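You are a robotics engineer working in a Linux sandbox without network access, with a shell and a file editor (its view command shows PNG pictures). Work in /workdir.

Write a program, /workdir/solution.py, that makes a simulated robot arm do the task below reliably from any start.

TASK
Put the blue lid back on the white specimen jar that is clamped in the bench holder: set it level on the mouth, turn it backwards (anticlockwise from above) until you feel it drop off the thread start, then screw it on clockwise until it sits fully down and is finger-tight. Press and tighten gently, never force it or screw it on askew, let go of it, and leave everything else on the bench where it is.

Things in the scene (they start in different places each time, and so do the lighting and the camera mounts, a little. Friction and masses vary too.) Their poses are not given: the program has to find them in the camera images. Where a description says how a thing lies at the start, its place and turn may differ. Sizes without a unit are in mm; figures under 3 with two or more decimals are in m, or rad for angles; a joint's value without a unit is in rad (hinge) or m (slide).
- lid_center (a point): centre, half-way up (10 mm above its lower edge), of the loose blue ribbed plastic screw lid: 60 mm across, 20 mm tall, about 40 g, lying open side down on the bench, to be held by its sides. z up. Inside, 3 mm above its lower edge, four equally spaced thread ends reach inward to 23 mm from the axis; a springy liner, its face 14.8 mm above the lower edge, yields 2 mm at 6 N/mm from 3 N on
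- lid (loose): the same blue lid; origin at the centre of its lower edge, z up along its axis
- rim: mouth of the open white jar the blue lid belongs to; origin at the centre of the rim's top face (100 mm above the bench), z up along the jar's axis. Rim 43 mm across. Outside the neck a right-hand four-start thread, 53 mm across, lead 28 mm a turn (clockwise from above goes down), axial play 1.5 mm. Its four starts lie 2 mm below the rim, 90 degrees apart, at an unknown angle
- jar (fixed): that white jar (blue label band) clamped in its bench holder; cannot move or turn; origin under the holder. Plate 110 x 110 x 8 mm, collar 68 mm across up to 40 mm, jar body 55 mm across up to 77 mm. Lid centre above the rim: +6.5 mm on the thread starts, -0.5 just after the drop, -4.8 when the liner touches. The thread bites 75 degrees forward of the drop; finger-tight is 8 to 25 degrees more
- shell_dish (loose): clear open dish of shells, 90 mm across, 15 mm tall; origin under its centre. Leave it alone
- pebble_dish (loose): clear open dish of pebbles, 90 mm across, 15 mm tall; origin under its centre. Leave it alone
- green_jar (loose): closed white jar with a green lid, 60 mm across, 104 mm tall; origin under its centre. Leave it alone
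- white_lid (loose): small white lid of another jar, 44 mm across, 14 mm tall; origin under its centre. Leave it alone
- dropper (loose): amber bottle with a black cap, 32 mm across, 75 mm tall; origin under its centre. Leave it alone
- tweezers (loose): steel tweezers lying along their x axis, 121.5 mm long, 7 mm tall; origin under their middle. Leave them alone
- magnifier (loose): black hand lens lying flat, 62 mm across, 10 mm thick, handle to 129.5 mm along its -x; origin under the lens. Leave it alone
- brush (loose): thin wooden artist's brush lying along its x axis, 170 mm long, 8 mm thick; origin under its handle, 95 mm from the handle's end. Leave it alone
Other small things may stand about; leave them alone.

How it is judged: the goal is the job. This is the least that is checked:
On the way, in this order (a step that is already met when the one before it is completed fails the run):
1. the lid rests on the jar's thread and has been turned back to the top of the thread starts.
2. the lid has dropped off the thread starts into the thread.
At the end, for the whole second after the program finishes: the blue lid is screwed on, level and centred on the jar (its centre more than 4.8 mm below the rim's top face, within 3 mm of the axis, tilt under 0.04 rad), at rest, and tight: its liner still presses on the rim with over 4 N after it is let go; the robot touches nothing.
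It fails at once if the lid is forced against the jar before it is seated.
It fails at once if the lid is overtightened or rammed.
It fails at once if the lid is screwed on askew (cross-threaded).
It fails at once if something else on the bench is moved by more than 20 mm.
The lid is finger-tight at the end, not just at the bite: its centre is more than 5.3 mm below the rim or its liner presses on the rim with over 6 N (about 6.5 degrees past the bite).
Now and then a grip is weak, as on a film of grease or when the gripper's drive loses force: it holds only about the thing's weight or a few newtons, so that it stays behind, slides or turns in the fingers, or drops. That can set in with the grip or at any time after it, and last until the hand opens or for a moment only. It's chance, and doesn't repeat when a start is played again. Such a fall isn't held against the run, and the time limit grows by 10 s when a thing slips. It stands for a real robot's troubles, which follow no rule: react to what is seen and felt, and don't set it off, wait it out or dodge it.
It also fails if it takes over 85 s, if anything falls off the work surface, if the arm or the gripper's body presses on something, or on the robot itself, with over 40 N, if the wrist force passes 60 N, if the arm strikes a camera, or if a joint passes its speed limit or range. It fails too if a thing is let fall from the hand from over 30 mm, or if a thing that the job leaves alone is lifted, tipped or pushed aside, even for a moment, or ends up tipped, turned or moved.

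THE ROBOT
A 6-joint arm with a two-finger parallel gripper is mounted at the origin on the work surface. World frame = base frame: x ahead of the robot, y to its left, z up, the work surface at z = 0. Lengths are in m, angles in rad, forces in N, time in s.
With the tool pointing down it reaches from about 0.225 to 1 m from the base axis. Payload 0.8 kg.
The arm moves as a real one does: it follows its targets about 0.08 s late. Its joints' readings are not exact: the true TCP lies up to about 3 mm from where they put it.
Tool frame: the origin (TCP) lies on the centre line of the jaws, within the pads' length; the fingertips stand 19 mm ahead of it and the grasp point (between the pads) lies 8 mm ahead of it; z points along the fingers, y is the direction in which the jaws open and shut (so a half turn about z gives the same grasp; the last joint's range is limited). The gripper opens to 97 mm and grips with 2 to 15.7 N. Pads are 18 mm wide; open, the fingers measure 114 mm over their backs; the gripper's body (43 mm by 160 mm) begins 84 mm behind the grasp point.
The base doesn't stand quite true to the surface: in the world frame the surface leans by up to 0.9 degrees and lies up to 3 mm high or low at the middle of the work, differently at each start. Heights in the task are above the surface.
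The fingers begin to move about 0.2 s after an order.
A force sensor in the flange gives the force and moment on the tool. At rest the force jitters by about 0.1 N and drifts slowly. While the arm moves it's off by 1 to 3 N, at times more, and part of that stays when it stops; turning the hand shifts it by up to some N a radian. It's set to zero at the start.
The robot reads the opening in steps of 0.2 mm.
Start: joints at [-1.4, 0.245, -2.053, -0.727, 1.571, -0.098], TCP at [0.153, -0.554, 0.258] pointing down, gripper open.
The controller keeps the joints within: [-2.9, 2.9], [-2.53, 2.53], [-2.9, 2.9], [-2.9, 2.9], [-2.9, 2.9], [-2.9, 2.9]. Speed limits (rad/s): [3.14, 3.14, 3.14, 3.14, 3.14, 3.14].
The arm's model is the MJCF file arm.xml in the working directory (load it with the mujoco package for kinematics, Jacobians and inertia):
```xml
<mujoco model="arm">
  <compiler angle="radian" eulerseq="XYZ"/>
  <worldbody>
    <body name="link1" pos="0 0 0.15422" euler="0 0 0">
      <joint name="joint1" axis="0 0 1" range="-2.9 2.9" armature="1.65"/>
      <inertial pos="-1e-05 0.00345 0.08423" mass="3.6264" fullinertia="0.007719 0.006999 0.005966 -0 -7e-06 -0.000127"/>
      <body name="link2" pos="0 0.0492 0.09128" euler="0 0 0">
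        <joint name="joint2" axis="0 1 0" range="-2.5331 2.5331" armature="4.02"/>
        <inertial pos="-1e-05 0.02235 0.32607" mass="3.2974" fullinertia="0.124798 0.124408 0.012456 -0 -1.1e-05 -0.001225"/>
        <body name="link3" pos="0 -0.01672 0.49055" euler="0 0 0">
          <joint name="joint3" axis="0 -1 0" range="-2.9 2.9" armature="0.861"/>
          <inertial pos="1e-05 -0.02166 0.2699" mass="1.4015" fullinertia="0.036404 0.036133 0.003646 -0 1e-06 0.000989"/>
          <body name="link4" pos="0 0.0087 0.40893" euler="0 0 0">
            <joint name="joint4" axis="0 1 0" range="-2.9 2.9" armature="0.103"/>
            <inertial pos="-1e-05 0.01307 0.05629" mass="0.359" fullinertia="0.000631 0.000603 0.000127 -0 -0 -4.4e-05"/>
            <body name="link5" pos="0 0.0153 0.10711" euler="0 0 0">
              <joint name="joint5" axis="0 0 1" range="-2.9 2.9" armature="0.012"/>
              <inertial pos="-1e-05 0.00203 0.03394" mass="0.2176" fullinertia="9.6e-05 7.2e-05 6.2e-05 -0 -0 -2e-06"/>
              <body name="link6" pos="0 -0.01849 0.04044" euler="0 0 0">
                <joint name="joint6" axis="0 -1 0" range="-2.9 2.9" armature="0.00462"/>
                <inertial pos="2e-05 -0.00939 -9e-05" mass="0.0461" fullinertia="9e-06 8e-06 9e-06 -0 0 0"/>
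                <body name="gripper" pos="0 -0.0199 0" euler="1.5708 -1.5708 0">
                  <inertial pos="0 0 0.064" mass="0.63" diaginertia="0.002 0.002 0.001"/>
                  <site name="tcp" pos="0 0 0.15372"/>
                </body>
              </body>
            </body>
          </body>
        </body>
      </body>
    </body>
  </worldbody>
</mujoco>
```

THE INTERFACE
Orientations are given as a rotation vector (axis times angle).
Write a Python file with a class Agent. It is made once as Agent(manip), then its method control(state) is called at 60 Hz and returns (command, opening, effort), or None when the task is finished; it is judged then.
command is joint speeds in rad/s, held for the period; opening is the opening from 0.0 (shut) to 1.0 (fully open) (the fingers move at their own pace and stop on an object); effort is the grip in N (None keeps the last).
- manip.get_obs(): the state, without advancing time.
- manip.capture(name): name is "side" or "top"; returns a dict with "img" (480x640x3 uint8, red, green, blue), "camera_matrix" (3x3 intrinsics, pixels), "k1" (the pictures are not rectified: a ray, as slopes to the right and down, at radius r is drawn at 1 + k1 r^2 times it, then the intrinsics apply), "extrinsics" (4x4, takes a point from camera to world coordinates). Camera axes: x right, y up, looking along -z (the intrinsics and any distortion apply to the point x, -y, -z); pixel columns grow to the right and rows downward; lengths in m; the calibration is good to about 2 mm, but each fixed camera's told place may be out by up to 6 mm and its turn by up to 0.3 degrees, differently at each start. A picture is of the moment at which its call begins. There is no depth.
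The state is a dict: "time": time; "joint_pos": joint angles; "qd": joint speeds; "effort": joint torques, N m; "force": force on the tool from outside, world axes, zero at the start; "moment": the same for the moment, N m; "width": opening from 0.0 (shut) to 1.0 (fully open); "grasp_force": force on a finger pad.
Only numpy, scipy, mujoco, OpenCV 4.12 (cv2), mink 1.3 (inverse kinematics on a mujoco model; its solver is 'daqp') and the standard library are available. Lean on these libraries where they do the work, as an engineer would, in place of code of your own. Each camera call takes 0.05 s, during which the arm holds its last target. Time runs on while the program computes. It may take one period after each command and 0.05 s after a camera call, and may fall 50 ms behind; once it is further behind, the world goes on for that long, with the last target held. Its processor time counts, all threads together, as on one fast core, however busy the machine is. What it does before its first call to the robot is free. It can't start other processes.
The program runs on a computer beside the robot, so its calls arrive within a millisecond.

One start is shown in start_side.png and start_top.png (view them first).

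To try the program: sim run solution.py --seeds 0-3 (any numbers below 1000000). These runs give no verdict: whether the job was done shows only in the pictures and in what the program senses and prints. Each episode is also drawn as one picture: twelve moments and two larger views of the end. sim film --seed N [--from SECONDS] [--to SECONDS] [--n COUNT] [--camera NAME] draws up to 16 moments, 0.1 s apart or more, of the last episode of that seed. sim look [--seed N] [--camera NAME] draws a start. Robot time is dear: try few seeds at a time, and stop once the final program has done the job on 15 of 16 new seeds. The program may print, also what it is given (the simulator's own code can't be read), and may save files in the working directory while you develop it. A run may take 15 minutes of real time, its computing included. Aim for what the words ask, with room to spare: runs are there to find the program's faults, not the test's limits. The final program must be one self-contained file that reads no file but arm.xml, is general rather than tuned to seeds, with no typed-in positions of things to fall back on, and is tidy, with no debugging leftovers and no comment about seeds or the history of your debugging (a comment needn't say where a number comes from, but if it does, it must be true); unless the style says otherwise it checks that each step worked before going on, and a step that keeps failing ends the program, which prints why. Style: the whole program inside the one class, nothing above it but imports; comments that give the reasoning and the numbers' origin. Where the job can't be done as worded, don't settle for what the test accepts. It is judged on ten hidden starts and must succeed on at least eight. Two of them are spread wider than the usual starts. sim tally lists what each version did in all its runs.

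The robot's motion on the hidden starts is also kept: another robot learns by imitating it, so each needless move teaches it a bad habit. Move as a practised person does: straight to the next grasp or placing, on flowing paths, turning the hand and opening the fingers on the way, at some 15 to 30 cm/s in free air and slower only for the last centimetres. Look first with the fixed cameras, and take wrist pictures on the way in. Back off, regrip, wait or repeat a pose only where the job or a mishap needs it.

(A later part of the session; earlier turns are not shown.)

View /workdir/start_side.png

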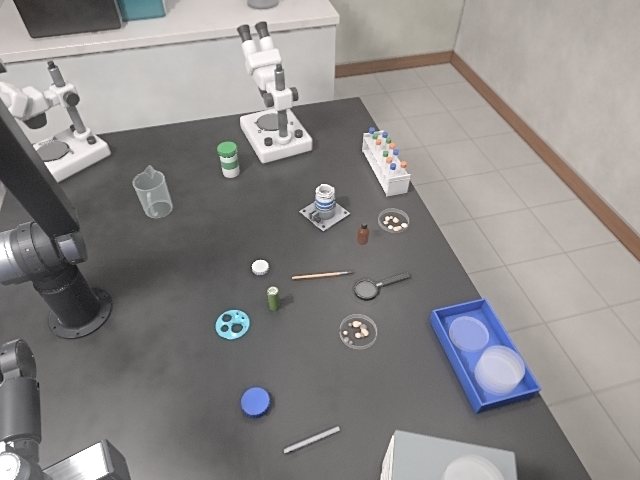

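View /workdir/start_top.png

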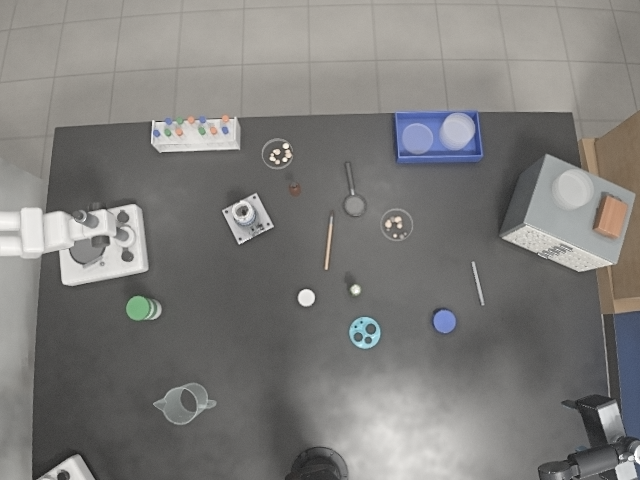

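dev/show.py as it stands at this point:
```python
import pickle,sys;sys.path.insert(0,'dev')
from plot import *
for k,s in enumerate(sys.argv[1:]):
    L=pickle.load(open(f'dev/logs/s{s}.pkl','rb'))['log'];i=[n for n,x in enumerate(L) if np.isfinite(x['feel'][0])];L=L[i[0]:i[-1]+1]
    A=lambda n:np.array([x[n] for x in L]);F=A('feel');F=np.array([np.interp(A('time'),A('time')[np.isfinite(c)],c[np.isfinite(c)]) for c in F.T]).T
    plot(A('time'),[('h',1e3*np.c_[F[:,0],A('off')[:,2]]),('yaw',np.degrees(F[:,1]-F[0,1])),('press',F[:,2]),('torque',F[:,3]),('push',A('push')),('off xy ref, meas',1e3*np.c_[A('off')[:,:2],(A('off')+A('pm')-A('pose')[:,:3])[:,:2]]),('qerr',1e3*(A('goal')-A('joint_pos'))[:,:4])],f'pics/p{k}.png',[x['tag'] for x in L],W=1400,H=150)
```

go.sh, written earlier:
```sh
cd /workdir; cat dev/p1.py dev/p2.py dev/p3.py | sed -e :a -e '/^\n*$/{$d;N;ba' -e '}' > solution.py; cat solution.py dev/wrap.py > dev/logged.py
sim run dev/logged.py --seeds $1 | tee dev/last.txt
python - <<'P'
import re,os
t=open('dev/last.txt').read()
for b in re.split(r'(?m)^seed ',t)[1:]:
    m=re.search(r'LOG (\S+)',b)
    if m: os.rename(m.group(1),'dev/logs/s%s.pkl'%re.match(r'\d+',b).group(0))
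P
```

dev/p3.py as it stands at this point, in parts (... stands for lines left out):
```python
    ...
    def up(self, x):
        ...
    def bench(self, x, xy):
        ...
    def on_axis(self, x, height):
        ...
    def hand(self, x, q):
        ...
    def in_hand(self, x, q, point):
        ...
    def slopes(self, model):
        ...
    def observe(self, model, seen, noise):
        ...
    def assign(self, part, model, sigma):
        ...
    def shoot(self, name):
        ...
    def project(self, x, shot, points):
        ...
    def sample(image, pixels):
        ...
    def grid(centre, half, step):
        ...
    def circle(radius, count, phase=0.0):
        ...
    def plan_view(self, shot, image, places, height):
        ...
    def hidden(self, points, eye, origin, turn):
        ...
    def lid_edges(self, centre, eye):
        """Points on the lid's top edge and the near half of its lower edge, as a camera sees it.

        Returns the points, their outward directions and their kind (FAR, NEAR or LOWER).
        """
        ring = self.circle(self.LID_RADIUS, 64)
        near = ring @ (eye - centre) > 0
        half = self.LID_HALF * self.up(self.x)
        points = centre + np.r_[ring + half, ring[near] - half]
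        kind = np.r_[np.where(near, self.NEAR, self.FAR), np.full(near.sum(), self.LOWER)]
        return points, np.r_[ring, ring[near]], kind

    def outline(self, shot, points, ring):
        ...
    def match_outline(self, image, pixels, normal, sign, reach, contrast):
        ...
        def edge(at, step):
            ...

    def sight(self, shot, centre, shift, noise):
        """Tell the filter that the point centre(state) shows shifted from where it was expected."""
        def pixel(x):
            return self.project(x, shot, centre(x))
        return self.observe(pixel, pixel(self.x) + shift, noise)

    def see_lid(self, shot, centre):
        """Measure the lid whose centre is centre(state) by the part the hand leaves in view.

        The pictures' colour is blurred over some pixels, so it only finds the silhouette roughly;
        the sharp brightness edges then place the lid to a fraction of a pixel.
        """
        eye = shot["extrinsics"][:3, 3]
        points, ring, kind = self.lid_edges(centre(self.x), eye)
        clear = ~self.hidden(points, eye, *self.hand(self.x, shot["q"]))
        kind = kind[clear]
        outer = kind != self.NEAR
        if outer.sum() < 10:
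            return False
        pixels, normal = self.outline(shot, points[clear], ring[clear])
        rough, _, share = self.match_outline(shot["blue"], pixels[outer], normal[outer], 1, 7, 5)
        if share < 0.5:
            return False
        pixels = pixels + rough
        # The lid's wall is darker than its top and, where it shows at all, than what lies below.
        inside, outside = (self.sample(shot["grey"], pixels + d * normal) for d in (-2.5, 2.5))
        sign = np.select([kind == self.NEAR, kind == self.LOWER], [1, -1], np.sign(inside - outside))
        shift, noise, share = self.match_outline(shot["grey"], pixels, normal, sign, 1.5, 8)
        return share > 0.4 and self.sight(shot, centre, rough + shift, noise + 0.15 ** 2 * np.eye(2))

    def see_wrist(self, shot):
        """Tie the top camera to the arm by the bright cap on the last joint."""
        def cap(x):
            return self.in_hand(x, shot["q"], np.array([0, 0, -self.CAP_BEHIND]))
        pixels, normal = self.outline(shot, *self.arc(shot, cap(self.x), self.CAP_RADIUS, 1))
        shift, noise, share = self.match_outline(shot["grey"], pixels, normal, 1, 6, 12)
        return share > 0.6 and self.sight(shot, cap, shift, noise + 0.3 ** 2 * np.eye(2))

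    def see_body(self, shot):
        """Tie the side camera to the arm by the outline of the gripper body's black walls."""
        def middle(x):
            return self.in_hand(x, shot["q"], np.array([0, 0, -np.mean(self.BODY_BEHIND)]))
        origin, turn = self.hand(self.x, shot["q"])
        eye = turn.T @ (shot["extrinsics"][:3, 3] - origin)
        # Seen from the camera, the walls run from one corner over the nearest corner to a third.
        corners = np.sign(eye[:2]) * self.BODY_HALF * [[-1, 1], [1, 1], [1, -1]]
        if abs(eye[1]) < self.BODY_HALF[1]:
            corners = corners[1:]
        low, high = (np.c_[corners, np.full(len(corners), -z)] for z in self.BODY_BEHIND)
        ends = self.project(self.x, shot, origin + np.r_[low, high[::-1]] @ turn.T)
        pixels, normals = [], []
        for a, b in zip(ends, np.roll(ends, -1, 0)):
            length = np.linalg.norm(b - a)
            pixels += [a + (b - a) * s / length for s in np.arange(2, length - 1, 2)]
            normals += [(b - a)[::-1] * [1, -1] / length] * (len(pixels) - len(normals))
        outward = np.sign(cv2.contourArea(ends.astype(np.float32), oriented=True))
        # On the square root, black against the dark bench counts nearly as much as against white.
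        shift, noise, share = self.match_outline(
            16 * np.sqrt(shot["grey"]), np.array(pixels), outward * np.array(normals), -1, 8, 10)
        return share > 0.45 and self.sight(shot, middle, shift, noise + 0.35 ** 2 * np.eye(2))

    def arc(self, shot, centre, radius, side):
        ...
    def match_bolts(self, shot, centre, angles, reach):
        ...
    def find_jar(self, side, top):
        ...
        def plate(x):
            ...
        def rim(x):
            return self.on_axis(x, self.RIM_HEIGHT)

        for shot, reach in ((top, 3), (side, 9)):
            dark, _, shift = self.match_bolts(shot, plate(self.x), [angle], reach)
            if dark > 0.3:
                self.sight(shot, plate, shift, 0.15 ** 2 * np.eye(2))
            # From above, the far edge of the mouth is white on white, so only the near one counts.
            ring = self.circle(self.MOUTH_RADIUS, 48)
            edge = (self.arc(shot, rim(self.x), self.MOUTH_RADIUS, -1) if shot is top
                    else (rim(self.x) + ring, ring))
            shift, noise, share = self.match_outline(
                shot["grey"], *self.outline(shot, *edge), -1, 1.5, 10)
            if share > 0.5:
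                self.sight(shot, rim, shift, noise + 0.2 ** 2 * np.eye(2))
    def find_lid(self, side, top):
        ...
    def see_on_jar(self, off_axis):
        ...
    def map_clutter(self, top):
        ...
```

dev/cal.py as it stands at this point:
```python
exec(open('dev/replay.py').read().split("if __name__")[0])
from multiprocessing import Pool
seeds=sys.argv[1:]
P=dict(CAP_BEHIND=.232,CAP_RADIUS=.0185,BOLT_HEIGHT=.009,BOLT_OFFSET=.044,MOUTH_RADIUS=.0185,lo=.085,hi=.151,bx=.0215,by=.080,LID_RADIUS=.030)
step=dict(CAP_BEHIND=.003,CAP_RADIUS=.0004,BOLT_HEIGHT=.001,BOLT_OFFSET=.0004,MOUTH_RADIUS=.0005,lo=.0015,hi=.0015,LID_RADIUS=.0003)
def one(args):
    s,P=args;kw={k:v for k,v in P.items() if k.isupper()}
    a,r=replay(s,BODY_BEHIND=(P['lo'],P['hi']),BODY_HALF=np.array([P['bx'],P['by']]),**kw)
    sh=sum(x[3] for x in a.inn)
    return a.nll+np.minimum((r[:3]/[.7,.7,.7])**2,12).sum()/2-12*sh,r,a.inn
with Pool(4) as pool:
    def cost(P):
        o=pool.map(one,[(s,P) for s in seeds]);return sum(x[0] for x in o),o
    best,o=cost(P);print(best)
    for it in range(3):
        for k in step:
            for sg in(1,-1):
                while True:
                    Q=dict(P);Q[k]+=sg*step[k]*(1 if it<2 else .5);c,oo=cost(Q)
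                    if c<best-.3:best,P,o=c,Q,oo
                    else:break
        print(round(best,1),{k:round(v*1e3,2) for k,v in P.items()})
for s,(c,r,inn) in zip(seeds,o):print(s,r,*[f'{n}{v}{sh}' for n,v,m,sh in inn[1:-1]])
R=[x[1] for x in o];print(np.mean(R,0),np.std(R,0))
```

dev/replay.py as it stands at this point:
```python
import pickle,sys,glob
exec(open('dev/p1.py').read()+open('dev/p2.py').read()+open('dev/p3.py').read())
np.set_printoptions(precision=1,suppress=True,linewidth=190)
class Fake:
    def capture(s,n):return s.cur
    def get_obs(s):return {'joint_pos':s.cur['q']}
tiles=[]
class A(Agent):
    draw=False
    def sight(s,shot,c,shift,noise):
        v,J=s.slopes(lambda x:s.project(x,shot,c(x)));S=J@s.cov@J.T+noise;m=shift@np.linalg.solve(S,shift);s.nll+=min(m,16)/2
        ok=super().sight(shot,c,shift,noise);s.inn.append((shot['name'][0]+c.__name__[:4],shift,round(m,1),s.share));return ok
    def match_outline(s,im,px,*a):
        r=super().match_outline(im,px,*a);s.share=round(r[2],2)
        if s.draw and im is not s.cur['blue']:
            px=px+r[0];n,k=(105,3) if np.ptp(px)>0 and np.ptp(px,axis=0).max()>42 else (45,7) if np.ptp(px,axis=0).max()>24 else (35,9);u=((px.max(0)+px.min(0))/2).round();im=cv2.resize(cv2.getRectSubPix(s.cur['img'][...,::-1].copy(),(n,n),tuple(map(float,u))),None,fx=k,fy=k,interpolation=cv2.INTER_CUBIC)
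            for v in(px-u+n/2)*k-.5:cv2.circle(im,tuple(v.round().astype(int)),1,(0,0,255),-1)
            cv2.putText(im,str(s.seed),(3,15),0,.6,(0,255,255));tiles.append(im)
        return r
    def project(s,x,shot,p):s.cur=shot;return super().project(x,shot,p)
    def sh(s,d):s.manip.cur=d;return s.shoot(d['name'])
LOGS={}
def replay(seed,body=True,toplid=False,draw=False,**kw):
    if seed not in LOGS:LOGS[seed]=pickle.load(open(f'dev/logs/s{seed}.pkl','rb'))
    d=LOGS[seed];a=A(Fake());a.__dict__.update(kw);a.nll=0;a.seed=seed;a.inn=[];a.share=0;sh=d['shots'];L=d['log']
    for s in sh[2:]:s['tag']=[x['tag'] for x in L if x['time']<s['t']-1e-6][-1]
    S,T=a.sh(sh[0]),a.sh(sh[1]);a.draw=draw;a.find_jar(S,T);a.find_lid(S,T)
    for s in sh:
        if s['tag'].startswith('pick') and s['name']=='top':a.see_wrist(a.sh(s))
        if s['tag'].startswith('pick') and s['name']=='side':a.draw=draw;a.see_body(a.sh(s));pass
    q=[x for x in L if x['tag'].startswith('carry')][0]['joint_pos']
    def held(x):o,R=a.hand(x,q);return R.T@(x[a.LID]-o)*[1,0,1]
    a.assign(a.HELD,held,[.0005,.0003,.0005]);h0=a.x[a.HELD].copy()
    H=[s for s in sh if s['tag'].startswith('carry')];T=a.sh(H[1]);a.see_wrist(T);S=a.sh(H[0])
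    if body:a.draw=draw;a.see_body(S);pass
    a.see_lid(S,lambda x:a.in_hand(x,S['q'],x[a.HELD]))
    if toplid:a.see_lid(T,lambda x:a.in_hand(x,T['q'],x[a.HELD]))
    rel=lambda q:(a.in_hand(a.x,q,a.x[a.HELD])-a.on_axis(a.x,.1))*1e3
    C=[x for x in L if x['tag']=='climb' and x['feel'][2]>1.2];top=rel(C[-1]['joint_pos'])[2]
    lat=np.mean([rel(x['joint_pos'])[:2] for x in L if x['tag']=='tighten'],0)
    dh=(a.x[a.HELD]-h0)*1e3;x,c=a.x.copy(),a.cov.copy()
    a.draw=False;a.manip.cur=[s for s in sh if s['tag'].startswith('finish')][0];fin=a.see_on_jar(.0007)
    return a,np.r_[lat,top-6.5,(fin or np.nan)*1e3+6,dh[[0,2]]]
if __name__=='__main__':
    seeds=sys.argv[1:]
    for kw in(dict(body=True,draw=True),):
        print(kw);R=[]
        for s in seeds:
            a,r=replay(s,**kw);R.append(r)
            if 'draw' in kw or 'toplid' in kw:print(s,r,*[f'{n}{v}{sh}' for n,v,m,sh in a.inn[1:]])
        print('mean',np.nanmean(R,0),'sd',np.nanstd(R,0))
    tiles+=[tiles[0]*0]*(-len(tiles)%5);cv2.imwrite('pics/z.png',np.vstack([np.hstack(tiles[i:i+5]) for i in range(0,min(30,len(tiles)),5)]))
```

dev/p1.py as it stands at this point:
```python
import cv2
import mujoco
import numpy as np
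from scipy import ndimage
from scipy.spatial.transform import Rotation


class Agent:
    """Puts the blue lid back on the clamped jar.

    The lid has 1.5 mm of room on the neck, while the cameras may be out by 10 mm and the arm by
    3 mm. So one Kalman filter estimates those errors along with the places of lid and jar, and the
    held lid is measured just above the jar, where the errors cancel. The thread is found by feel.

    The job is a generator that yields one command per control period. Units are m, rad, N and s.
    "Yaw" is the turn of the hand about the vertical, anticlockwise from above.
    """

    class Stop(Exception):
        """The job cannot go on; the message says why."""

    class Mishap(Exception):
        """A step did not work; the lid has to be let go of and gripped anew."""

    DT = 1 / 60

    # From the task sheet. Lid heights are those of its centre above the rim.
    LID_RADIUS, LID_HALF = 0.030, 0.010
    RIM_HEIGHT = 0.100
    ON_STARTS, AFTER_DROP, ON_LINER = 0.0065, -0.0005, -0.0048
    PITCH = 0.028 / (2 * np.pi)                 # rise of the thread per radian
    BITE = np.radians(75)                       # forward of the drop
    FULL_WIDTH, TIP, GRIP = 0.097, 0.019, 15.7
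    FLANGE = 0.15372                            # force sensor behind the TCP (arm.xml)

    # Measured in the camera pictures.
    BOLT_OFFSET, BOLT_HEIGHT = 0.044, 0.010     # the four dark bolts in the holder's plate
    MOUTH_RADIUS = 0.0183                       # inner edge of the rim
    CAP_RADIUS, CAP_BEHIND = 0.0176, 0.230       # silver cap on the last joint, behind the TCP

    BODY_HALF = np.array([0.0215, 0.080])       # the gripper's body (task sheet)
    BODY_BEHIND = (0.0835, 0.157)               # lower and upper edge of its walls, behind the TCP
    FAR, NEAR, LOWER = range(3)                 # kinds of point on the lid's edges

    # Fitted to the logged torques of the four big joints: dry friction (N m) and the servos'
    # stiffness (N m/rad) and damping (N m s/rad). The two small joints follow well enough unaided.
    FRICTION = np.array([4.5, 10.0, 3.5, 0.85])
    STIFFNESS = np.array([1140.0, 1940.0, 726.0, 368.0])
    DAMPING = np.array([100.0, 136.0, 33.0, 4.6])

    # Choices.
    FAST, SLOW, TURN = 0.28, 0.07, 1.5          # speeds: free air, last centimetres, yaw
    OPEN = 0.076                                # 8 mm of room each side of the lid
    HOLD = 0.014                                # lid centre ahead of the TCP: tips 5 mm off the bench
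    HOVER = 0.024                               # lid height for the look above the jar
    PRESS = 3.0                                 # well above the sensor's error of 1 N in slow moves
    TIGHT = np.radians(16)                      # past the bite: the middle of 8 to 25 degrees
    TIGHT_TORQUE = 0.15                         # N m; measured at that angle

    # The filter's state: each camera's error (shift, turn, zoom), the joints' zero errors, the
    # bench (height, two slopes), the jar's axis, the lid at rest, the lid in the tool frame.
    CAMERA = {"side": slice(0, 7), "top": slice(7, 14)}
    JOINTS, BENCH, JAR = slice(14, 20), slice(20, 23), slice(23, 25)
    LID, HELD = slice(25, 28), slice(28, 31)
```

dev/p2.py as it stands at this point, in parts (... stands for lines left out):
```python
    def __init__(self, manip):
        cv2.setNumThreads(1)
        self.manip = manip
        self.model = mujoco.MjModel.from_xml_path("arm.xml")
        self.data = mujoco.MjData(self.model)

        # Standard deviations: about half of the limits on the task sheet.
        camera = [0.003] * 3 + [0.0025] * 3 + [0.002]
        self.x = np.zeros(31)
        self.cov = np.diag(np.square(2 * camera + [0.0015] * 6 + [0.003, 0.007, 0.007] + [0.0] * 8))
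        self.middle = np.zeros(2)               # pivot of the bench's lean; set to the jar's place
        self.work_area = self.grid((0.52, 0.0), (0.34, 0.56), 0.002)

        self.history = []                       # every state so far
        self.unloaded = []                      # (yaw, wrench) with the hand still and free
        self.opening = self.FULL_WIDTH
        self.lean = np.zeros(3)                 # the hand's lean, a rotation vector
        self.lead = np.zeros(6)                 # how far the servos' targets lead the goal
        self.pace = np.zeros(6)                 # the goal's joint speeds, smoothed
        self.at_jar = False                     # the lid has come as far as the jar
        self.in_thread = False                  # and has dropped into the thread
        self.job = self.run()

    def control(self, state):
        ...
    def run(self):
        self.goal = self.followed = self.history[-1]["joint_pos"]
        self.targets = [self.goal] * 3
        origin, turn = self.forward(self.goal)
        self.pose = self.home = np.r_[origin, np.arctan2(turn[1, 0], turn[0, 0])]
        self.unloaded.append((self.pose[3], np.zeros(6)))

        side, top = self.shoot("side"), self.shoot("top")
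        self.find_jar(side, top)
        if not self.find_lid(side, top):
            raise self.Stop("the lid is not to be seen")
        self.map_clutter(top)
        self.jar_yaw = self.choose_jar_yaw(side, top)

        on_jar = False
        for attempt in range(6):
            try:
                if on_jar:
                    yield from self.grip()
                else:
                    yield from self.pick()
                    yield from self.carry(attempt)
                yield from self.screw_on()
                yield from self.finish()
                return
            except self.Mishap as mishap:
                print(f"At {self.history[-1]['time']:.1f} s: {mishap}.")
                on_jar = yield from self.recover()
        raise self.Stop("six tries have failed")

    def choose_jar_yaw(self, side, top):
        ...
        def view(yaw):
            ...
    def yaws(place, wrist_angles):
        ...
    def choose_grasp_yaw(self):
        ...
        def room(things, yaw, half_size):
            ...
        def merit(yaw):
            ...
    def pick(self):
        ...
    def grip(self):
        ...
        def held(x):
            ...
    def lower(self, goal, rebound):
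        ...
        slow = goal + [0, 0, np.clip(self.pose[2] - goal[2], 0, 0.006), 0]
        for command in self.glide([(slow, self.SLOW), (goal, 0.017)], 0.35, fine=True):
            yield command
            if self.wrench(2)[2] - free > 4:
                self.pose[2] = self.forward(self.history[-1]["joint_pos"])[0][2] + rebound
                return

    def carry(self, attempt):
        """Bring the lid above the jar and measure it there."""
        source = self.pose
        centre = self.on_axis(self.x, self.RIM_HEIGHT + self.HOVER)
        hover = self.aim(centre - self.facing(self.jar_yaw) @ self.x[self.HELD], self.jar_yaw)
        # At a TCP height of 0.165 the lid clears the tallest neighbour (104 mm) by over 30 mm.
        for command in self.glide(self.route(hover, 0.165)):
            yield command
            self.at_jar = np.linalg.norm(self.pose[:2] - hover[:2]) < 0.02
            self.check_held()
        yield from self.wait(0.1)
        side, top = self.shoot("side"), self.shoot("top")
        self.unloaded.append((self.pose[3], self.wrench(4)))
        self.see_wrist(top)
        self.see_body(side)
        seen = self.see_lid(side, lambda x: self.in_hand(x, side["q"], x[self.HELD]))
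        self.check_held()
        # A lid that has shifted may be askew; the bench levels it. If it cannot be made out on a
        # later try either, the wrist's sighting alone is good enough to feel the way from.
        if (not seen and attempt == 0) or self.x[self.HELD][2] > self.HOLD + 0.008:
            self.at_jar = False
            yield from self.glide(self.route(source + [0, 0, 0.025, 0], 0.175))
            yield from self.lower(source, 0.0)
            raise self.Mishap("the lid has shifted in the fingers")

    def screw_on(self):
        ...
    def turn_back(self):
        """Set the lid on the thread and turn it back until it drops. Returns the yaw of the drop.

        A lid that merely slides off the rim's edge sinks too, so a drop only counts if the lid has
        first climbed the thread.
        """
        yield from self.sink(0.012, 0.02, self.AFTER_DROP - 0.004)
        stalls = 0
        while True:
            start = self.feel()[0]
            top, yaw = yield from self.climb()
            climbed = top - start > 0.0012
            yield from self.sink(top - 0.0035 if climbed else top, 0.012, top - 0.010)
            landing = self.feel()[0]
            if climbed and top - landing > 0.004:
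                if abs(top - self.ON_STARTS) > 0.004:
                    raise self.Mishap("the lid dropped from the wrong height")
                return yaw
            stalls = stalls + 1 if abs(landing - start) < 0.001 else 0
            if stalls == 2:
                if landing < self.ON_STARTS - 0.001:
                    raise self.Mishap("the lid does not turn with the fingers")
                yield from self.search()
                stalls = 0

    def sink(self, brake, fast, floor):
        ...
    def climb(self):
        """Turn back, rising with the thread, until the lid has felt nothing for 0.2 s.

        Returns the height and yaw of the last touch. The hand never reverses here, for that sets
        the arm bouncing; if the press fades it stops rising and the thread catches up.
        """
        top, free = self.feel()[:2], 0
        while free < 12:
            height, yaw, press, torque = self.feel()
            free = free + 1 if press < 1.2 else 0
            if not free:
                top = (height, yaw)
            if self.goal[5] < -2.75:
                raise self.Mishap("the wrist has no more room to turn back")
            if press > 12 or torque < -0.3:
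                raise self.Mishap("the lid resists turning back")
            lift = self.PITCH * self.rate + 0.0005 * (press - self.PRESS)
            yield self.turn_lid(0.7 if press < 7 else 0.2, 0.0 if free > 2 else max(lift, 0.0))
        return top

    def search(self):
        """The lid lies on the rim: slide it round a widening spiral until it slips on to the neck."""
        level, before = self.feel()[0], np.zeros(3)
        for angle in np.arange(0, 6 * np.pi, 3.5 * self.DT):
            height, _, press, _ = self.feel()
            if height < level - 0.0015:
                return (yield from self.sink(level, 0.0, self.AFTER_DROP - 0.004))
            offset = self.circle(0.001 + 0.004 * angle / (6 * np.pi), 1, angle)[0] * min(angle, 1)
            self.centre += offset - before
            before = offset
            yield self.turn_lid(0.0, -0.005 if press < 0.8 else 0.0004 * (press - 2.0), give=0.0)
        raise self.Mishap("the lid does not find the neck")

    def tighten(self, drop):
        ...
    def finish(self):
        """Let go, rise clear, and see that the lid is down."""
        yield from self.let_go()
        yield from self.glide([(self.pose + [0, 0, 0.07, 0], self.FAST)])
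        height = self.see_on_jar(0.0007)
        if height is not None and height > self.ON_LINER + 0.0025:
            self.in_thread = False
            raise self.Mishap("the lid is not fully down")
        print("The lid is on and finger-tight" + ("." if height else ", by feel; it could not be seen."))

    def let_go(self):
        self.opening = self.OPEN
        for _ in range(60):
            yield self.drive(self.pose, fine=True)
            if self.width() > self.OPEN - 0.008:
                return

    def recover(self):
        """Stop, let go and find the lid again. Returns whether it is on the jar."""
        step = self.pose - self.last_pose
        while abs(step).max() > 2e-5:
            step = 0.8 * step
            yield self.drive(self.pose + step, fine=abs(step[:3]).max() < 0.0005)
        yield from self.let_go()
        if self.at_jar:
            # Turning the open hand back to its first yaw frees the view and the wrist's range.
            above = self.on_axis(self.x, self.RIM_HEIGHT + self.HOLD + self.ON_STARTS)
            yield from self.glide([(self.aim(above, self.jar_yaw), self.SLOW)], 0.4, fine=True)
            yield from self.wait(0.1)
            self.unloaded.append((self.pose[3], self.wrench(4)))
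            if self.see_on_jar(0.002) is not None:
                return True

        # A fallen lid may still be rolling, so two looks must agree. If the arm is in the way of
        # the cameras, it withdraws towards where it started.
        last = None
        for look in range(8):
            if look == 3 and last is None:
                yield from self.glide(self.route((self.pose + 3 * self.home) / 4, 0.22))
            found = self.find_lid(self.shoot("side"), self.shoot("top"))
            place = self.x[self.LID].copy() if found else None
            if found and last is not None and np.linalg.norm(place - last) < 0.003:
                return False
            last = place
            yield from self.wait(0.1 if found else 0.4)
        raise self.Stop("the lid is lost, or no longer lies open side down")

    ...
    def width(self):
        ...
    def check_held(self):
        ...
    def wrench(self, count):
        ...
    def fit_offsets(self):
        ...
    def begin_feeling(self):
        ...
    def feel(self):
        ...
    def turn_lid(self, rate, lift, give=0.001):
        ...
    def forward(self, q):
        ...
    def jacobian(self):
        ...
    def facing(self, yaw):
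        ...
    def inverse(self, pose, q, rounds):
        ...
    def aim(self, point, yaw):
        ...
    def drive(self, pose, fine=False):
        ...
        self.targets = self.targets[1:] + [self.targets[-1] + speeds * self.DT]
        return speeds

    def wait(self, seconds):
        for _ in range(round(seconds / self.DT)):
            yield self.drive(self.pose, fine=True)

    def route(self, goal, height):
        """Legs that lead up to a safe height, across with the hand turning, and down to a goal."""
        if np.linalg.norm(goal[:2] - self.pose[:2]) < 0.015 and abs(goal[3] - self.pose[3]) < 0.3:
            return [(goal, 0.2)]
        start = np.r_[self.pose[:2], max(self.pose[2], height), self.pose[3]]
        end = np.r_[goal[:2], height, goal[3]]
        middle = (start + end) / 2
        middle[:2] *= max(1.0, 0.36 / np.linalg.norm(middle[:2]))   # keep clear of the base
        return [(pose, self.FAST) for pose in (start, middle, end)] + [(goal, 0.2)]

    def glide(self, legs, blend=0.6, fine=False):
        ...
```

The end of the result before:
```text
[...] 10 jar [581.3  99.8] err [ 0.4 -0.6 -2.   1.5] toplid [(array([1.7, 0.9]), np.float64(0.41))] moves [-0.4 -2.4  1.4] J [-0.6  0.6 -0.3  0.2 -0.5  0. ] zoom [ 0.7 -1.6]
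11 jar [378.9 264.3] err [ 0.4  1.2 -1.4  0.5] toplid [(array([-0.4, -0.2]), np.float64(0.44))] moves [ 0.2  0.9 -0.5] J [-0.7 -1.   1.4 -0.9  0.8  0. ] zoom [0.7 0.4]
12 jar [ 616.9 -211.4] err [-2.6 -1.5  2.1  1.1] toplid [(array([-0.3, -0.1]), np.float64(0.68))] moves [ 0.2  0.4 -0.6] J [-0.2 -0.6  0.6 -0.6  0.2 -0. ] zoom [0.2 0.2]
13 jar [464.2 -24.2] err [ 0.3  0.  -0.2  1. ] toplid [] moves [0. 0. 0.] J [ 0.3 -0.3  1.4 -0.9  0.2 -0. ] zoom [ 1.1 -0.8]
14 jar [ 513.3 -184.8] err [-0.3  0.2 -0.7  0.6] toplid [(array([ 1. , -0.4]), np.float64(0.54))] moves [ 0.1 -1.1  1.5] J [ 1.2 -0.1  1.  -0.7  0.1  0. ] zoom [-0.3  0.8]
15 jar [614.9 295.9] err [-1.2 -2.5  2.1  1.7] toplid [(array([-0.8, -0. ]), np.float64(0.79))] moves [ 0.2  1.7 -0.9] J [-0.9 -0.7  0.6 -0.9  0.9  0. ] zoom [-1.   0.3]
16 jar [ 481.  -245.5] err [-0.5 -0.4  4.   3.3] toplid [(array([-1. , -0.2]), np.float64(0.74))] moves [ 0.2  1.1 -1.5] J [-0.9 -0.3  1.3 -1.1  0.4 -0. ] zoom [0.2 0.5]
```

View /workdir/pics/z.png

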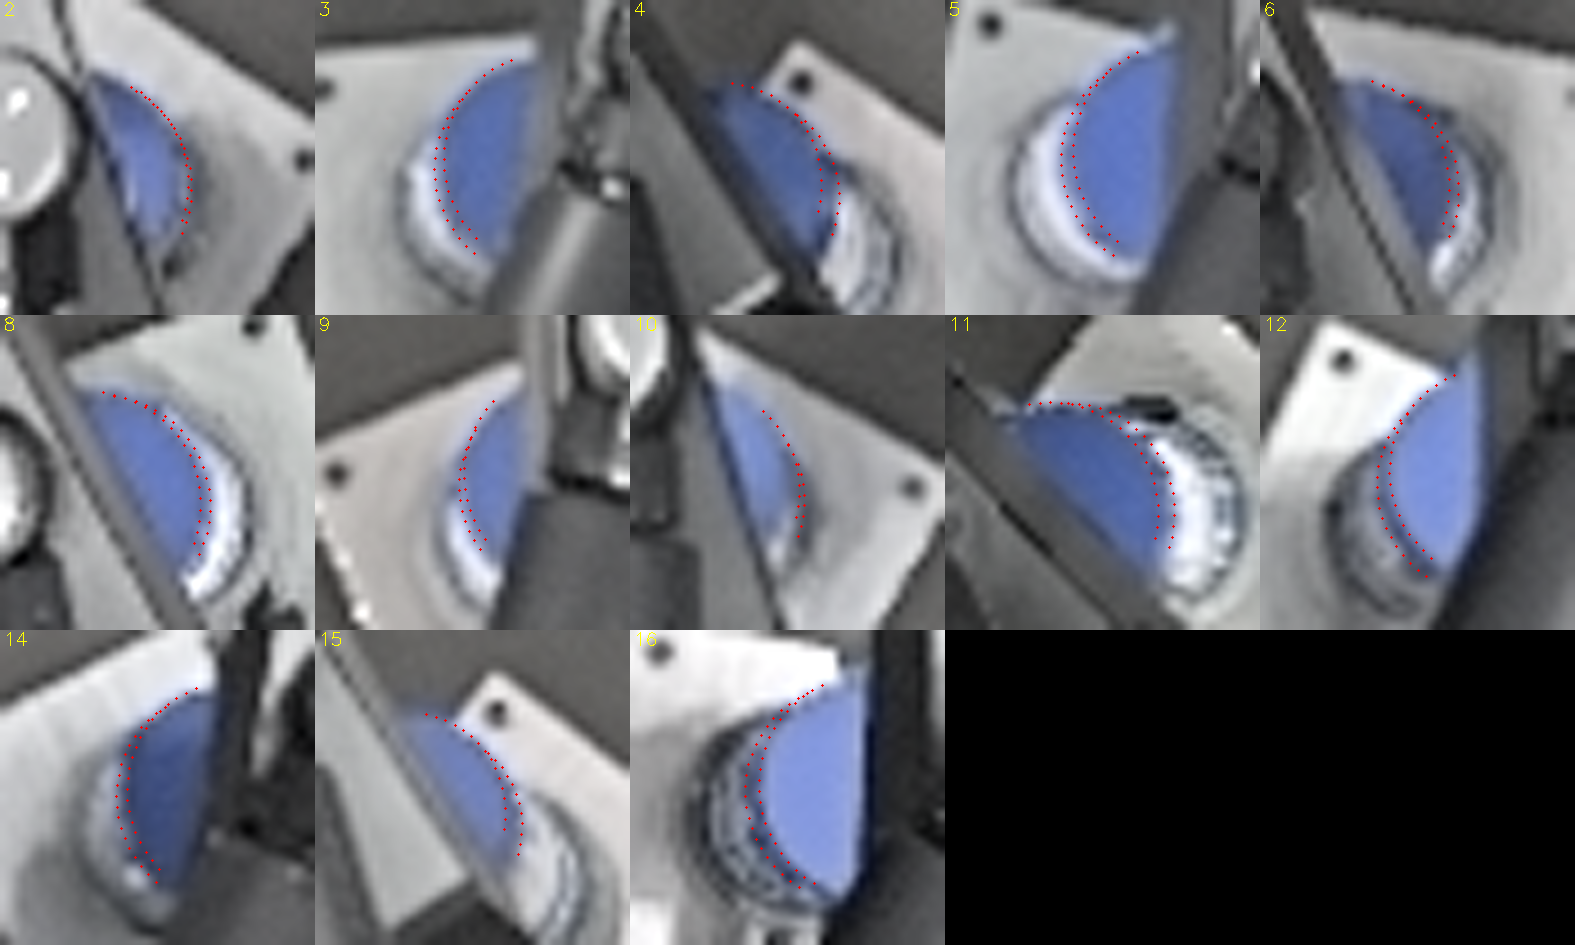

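```bash
cd /workdir; cat > dev/cal.py <<'E'
src=open('dev/p1.py').read()+open('dev/p2.py').read()+open('dev/p3.py').read()
for a,b in [("noise + 0.15 ** 2 * np.eye(2))","noise + (self.NT if shot['name']=='top' and 'HELD' in centre.__code__.co_names else self.NL if shot['name']=='top' else self.NS) ** 2 * np.eye(2))"),("noise + 0.3 ** 2","noise + self.NC ** 2"),("noise + 0.35 ** 2","noise + self.NB ** 2"),("shift, 0.15 ** 2","shift, self.NP ** 2"),("noise + 0.2 ** 2","noise + (self.NR if shot is top else self.NRS) ** 2"),
  ("return self.on_axis(x, self.RIM_HEIGHT)\n","return self.on_axis(x, self.RIM_HEIGHT-self.DEPTH)\n"),("np.array([0, 0, -self.CAP_BEHIND]))","np.array([0, 0, -self.CAP_BEHIND]))+self.CX*np.array([np.cos(shot['q'][0]),np.sin(shot['q'][0]),0])"),("np.r_[ring + half,","np.r_[ring*self.TOPR + half,")]:
    assert a in src,a;src=src.replace(a,b)
rp=open('dev/replay.py').read().split("if __name__")[0].replace("open('dev/p1.py').read()+open('dev/p2.py').read()+open('dev/p3.py').read()","src")
rp=rp.replace("s.nll+=min(m,16)/2","s.nll+=(min(m,16)+np.log(np.linalg.det(S)))/2").replace("a.nll=0;","a.nll=0;a.cov=np.diag(np.square(2*([a.CT]*3+[a.CR]*3+[a.CZ])+[a.JA]*3+[a.JW]*3+[.003,.007,.007]+[0.]*8));")
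exec(rp)
from multiprocessing import Pool
seeds=sys.argv[1:]
P=dict(CAP_BEHIND=.230,CAP_RADIUS=.0176,BOLT_HEIGHT=.010,MOUTH_RADIUS=.0183,lo=.0835,hi=.157,DEPTH=0,CX=0,TOPR=1,NT=.35,NL=.15,NS=.15,NC=.3,NB=.35,NP=.15,NR=.2,NRS=.2,CT=.003,CR=.0025,CZ=.002,JA=.0015,JW=.0015)
step=dict(CAP_BEHIND=.002,CAP_RADIUS=.0003,BOLT_HEIGHT=.001,MOUTH_RADIUS=.0003,lo=.001,hi=.001,DEPTH=.0007,CX=.0006,TOPR=.01,NT=.1,NL=.07,NS=.07,NC=.08,NB=.1,NP=.05,NR=.07,NRS=.07,CZ=.001,JA=.0005,JW=.001)
def one(args):
    s,P=args;kw={k:v for k,v in P.items() if k.isupper()}
    a,r=replay(s,toplid=True,BODY_BEHIND=(P['lo'],P['hi']),**kw)
    return a.nll+np.minimum((r[:4]/[.8,.8,.7,.7])**2,16).sum()/2-8*sum(x[3] for x in a.inn),r,a.inn
with Pool(4) as pool:
    def cost(P):
        o=pool.map(one,[(s,P) for s in seeds],1);return sum(x[0] for x in o),o
    best,o=cost(P);R=[x[1] for x in o];print(best,np.mean(R,0),np.std(R,0))
    for it in range(3):
        for k in step:
            for sg in(1,-1):
                while True:
                    Q=dict(P);Q[k]+=sg*step[k];c,oo=cost(Q)
                    if c<best-1:print(k,round(Q[k],4),round(best-c,1),end='; ');best,P,o=c,Q,oo
                    else:break
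        print('\n',round(best,1),{k:round(v,4) for k,v in P.items()})
for s,(c,r,inn) in zip(seeds,o):print(s,r)
R=[x[1] for x in o];print(np.mean(R,0),np.std(R,0))
E
OMP_NUM_THREADS=1 OPENBLAS_NUM_THREADS=1 python dev/cal.py 2 3 4 5 6 7 8 9 10 11 12 13 14 15 16
```

```text
-974.0241985708446 [-0.3 -0.1  0.2  1.4 -0.2 -1.9] [0.8 1.  1.3 0.7 0.7 1.6]
MOUTH_RADIUS 0.0186 1.1; hi 0.156 1.6; DEPTH 0.0007 6.3; CX -0.0006 1.3; TOPR 0.99 3.7; NS 0.08 2.9; NC 0.38 1.9; NC 0.46 1.3; 
Still running in the background as job /tmp/bash_jobs.1000/49564b488915 (pid 22950).
```

```bash
cd /workdir; ps aux --sort=-%cpu | head -8; free -m; cat /tmp/bash_jobs.1000/49564b488915/stderr | tail; kill -- -$(cat /tmp/bash_jobs.1000/49564b488915/pid)
```

```text
USER       PID %CPU %MEM    VSZ   RSS TTY      STAT START   TIME COMMAND
root        68  0.8  0.0      0     0 ?        S    05:58   0:56 [kswapd0]
root        59  0.1  0.0      0     0 ?        SN   05:58   0:08 [khugepaged]
               total        used        free      shared  buff/cache   available
Mem:            8009        6144        1976          13          55        1864
Swap:              0           0           0
```

```bash
cd /workdir; sed -i 's/^    s,P=args;/    import gc;gc.collect();s,P=args;/; s/CAP_BEHIND=.230,CAP_RADIUS=.0176,BOLT_HEIGHT=.010,MOUTH_RADIUS=.0183,lo=.0835,hi=.157,DEPTH=0,CX=0,TOPR=1,NT=.35,NL=.15,NS=.15,NC=.3,/CAP_BEHIND=.230,CAP_RADIUS=.0176,BOLT_HEIGHT=.010,MOUTH_RADIUS=.0186,lo=.0835,hi=.156,DEPTH=0.0007,CX=0,TOPR=.99,NT=.35,NL=.15,NS=.15,NC=.46,/; s/range(3):$/range(2):/' dev/cal.py
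OMP_NUM_THREADS=1 OPENBLAS_NUM_THREADS=1 timeout 900 python -u dev/cal.py 2 3 4 5 6 7 8 9 10 11 12 13 14 15 16
```

```text
-988.1150796908436 [-0.2 -0.2  0.   1.1 -0.1 -1.3] [0.8 1.  1.2 0.7 0.7 1.5]
MOUTH_RADIUS 0.0183 4.8; DEPTH 0.0014 4.1; NS 0.08 1.8; NR 0.13 7.1; JA 0.002 1.3; 
 -1007.2 {'CAP_BEHIND': 0.23, 'CAP_RADIUS': 0.0176, 'BOLT_HEIGHT': 0.01, 'MOUTH_RADIUS': 0.0183, 'lo': 0.0835, 'hi': 0.156, 'DEPTH': 0.0014, 'CX': 0, 'TOPR': 0.99, 'NT': 0.35, 'NL': 0.15, 'NS': 0.08, 'NC': 0.46, 'NB': 0.35, 'NP': 0.15, 'NR': 0.13, 'NRS': 0.2, 'CT': 0.003, 'CR': 0.0025, 'CZ': 0.002, 'JA': 0.002, 'JW': 0.0015}

 -1007.2 {'CAP_BEHIND': 0.23, 'CAP_RADIUS': 0.0176, 'BOLT_HEIGHT': 0.01, 'MOUTH_RADIUS': 0.0183, 'lo': 0.0835, 'hi': 0.156, 'DEPTH': 0.0014, 'CX': 0, 'TOPR': 0.99, 'NT': 0.35, 'NL': 0.15, 'NS': 0.08, 'NC': 0.46, 'NB': 0.35, 'NP': 0.15, 'NR': 0.13, 'NRS': 0.2, 'CT': 0.003, 'CR': 0.0025, 'CZ': 0.002, 'JA': 0.002, 'JW': 0.0015}
2 [-0.6 -1.5  0.6  0.3  1.3 -0.1]
3 [ 0.5 -0.  -0.6  0.3 -0.6 -0.2]
4 [ 0.3  0.2  0.1  1.5 -0.6 -3.5]
5 [ 0.4 -0.2 -0.9  0.6  0.  -1.5]
6 [ 0.2  0.7 -0.6  0.9 -0.5 -2.8]
7 [-0.6  0.6 -1.3  0.3 -0.8 -1.6]
8 [ 0.2  1.2 -1.9  0.5 -0.  -1.8]
9 [ 0.2 -0.7  1.2  1.5  1.  -0.1]
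10 [ 0.3 -2.1 -0.8  0.8  0.6 -1.8]
11 [ 0.5  1.5 -1.8  0.3 -1.2  0.7]
12 [-2.7 -1.5  0.7  0.3 -0.2 -0.1]
13 [ 0.5 -0.1 -0.7  0.3 -0.3 -0. ]
14 [-0.1 -0.6 -0.4  0.  -0.4 -2. ]
15 [-0.9 -1.5  1.2  1.4 -1.2 -4.3]
16 [-0.7 -0.1  2.1  2.6  0.7  1.1]
[-0.2 -0.3 -0.2  0.8 -0.2 -1.2] [0.8 1.  1.1 0.7 0.7 1.5]
```

```bash
cd /workdir; python dev/show.py 12 15
```

View /workdir/pics/p0.png

View /workdir/pics/p1.png

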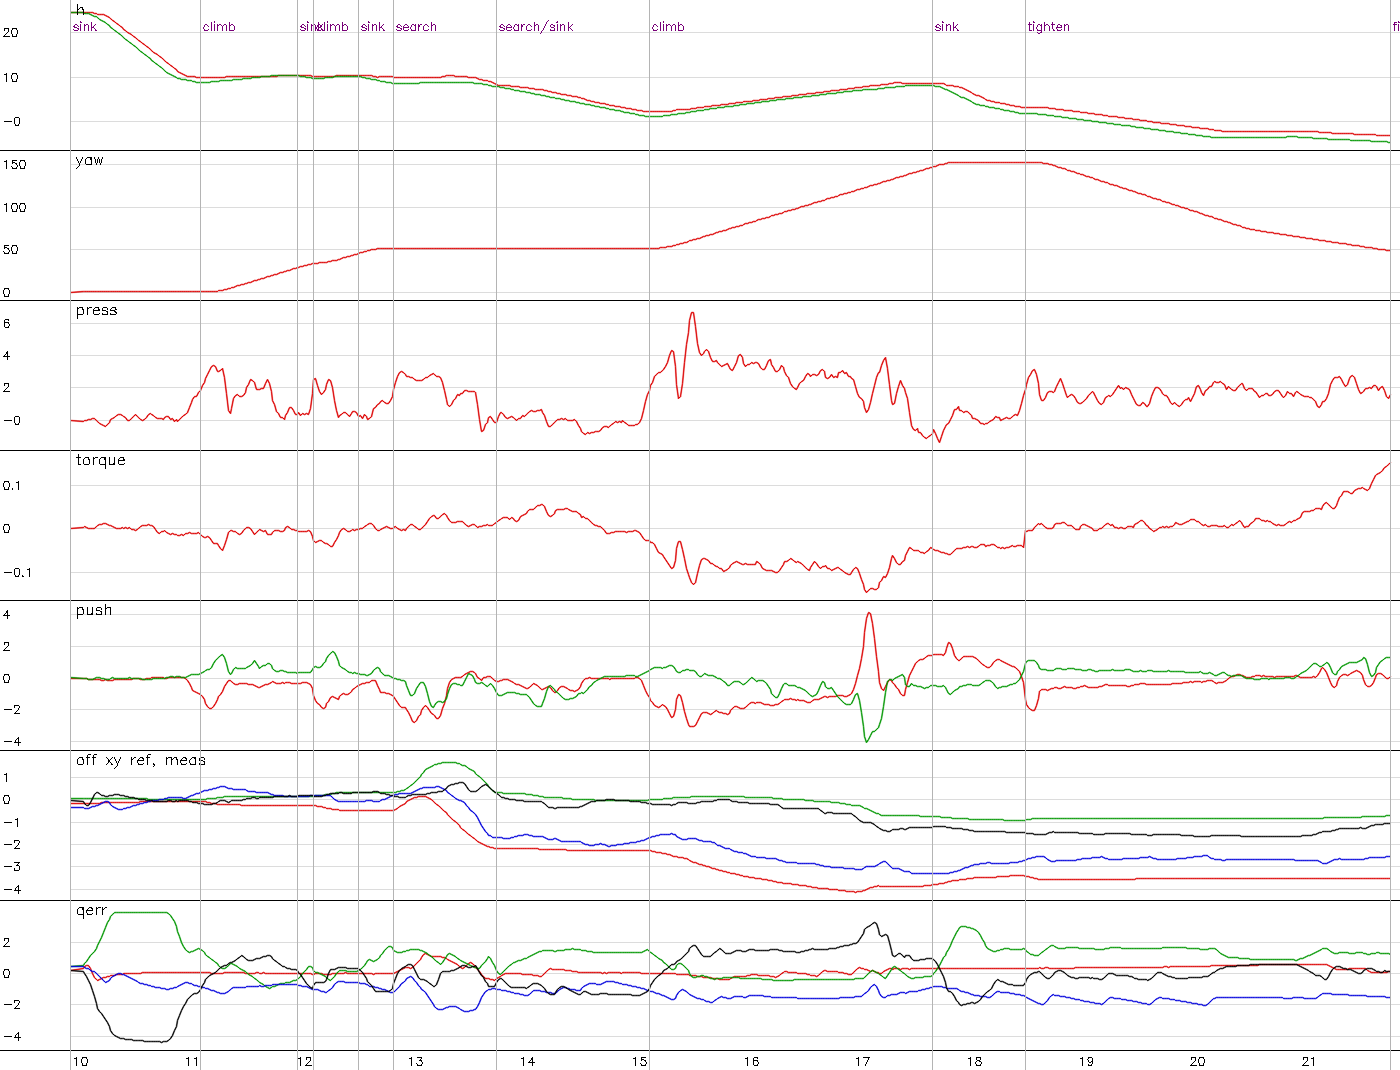

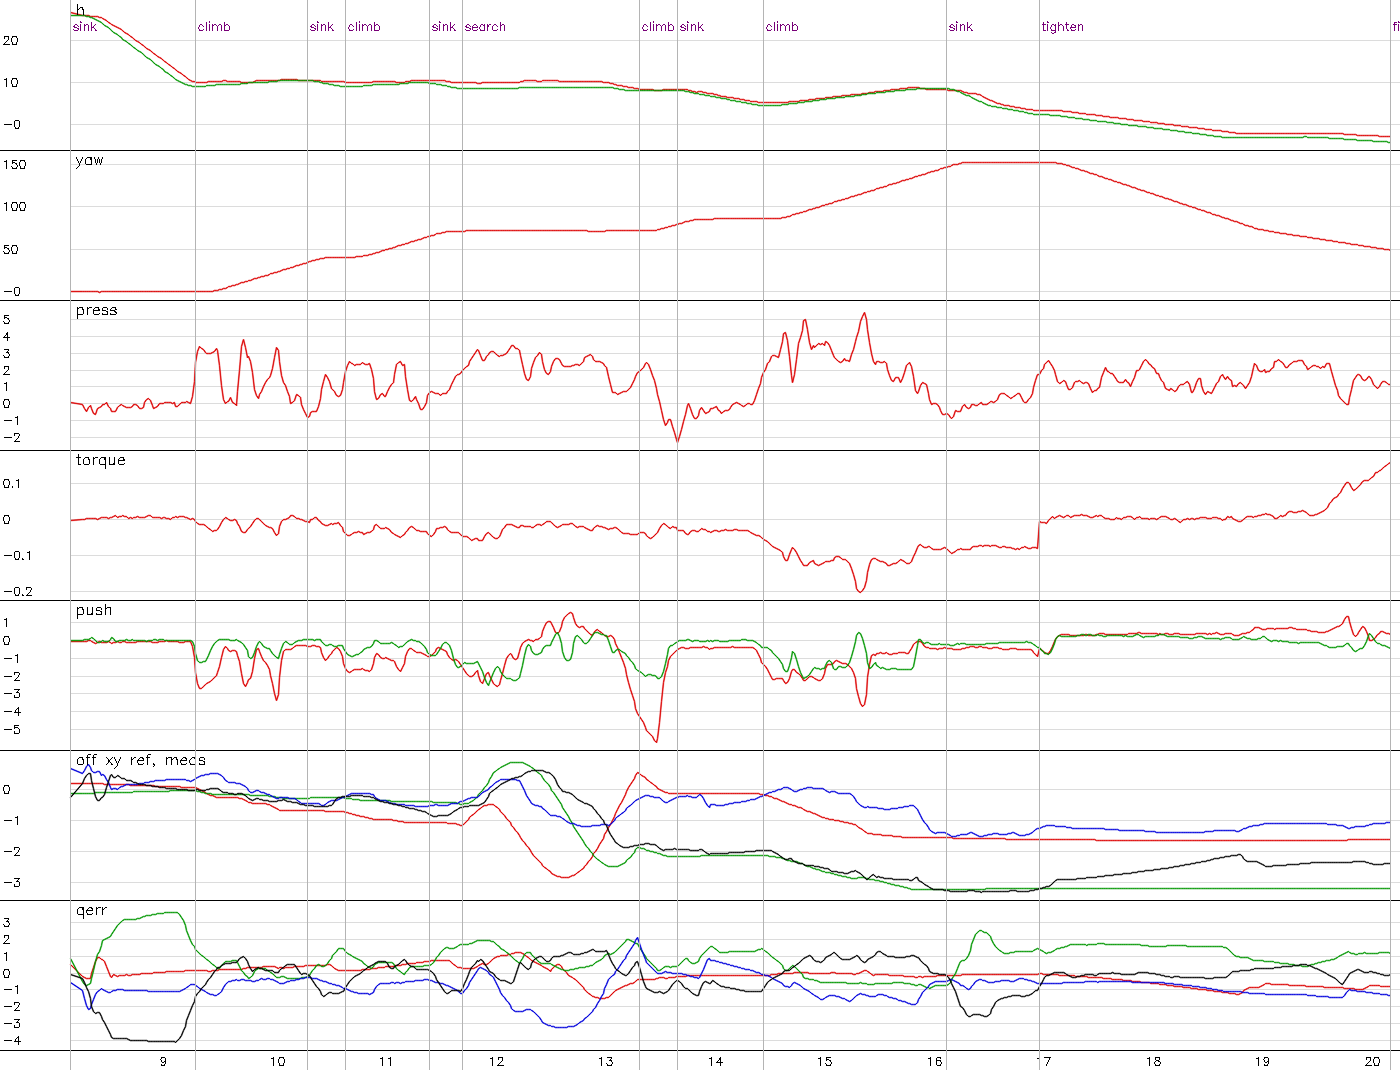

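```bash
cd /workdir; python - <<'E'
def sub(f,*pairs):
    p=open(f).read()
    for a,b in pairs:
        assert a in p,a
        p=p.replace(a,b)
    open(f,'w').write(p)
sub('dev/p1.py',("    MOUTH_RADIUS = 0.0183                       # inner edge of the rim","    MOUTH_RADIUS, MOUTH_HEIGHT = 0.0183, 0.0986  # where the rim's inner edge shows"),("0.0835, 0.157","0.0835, 0.156"),
 ("    # Measured in the camera pictures.","    # Landmarks, fitted so that the sightings in both cameras agree with each other and with touch."))
sub('dev/p3.py',("            return self.on_axis(x, self.RIM_HEIGHT)\n","            return self.on_axis(x, self.MOUTH_HEIGHT)\n"),
 ("np.r_[ring + half, ring[near] - half]","np.r_[0.99 * ring + half, ring[near] - half]    # the top shows a shade smaller"),
 ("noise + 0.3 ** 2","noise + 0.45 ** 2"),("noise + 0.2 ** 2","noise + 0.16 ** 2"),
 ("def see_lid(self, shot, centre):","def see_lid(self, shot, centre, sigma=0.15):"),("noise + 0.15 ** 2 * np.eye(2))\n\n    def see_wrist","noise + sigma ** 2 * np.eye(2))\n\n    def see_wrist"))
sub('dev/p2.py',("[0.0015] * 6","[0.002] * 6"),
 ("x[self.HELD]))\n        self.check_held()","x[self.HELD]))\n        self.see_lid(top, lambda x: self.in_hand(x, top[\"q\"], x[self.HELD]), 0.35)  # half hidden\n        self.check_held()"),
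 ('''        on_jar = False
        for attempt in range(6):
''','''        on_jar = False
        while True:
'''),("self.carry(attempt)","self.carry()"),("carry(self, attempt)","carry(self)"),("not seen and attempt == 0","not seen and not self.mishaps"),
 ('''                on_jar = yield from self.recover()
        raise self.Stop("six tries have failed")
''','''                self.mishaps.append(str(mishap))
                yield from self.brake()
                yield from self.let_go()
                if self.mishaps.count(str(mishap)) == 3 or self.history[-1]["time"] > 75:
                    raise self.Stop(f"{mishap}, and trying again has not helped")
                on_jar = yield from self.find_again()
'''),
 ('''    def recover(self):
        """Stop, let go and find the lid again. Returns whether it is on the jar."""
        step = self.pose - self.last_pose
        while abs(step).max() > 2e-5:
            step = 0.8 * step
            yield self.drive(self.pose + step, fine=abs(step[:3]).max() < 0.0005)
        yield from self.let_go()
''','''    def find_again(self):
        """Find the lid after a mishap. Returns whether it is on the jar."""
'''),
 ("    def route(self",'''    def brake(self):
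        step = self.pose - self.last_pose
        while abs(step).max() > 2e-5:
            step = 0.8 * step
            yield self.drive(self.pose + step, fine=abs(step[:3]).max() < 0.0005)

    def route(self'''),
 ("        self.job = self.run()","        self.mishaps = []\n        self.job = self.run()"),
 ("            if stalls == 2:\n","            # Turning has not raised it. Twice makes sure, unless it is plainly too high.\n            if stalls >= (1 if landing > self.ON_STARTS + 0.0015 else 2):\n"),
 ("torque < -0.3","torque < -0.4"),("height > self.ON_LINER + 0.0025:","height > self.AFTER_DROP - 0.001:    # the view is good to 3 mm"),
 ('''            if height < level - 0.0015:
                return (yield from self.sink(level, 0.0, self.AFTER_DROP - 0.004))
''','''            if height < level - 0.0012 or np.linalg.norm(self.push) > 5:   # sunk, or held by the neck
                yield from self.sink(level, 0.005, self.AFTER_DROP - 0.004)
                return
'''))
E
for f in stay:17 fall:18 onjar:19 weak:20; do bash dev/go.sh ${f#*:} ${f%:*} | grep -v '1 run'; done
```

```text
seed 17: ran (23.76 s, 0.09 s of it while the program computed)
  peaks (forces smoothed over 0.04 s; joint_speed as a share of its limit): {'wrist_N': 5.3, 'joint_speed': 0.32}
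  printed:
    FAULT stay 4.4
    At 5.5 s: the lid has slipped out of the fingers.
    on jar -5.4
    The lid is on and finger-tight.
    LOG dev/logs/r_1799221714334.pkl held [ 0.   0.  13.1] bench [1.2 7.3 6.6]
seed 17 drawn, picture: /workdir/pics/film_39_17.png
seed 18: ran (25.67 s, 0.07 s of it while the program computed)
  peaks (forces smoothed over 0.04 s; joint_speed as a share of its limit): {'wrist_N': 7.44, 'joint_speed': 0.24}
  printed:
    FAULT fall 8.0
    At 8.5 s: the lid has slipped out of the fingers.
    on jar -4.9
    The lid is on and finger-tight.
    LOG dev/logs/r_1799221772048.pkl held [ 0.3 -0.  13.5] bench [ 2.  15.2  1.9]
seed 18 drawn, picture: /workdir/pics/film_40_18.png
seed 19: ran (20.52 s, 0.09 s of it while the program computed)
  peaks (forces smoothed over 0.04 s; joint_speed as a share of its limit): {'wrist_N': 6.45, 'joint_speed': 0.25}
  printed:
    FAULT onjar 9.2
    on jar -5.8
    The lid is on and finger-tight.
    LOG dev/logs/r_1799221822169.pkl held [-1.8 -0.  18.2] bench [-2.8  4.2  0.3]
seed 19 drawn, picture: /workdir/pics/film_41_19.png
seed 20: ran (18.61 s, 0.07 s of it while the program computed)
  peaks (forces smoothed over 0.04 s; joint_speed as a share of its limit): {'wrist_N': 3.82, 'joint_speed': 0.33}
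  printed:
    FAULT weak 8.4
    on jar -5.2
    The lid is on and finger-tight.
    LOG dev/logs/r_1799221859177.pkl held [ 0.4 -0.2 13.1] bench [ 2.7  8.7 -4.2]
seed 20 drawn, picture: /workdir/pics/film_42_20.png
```

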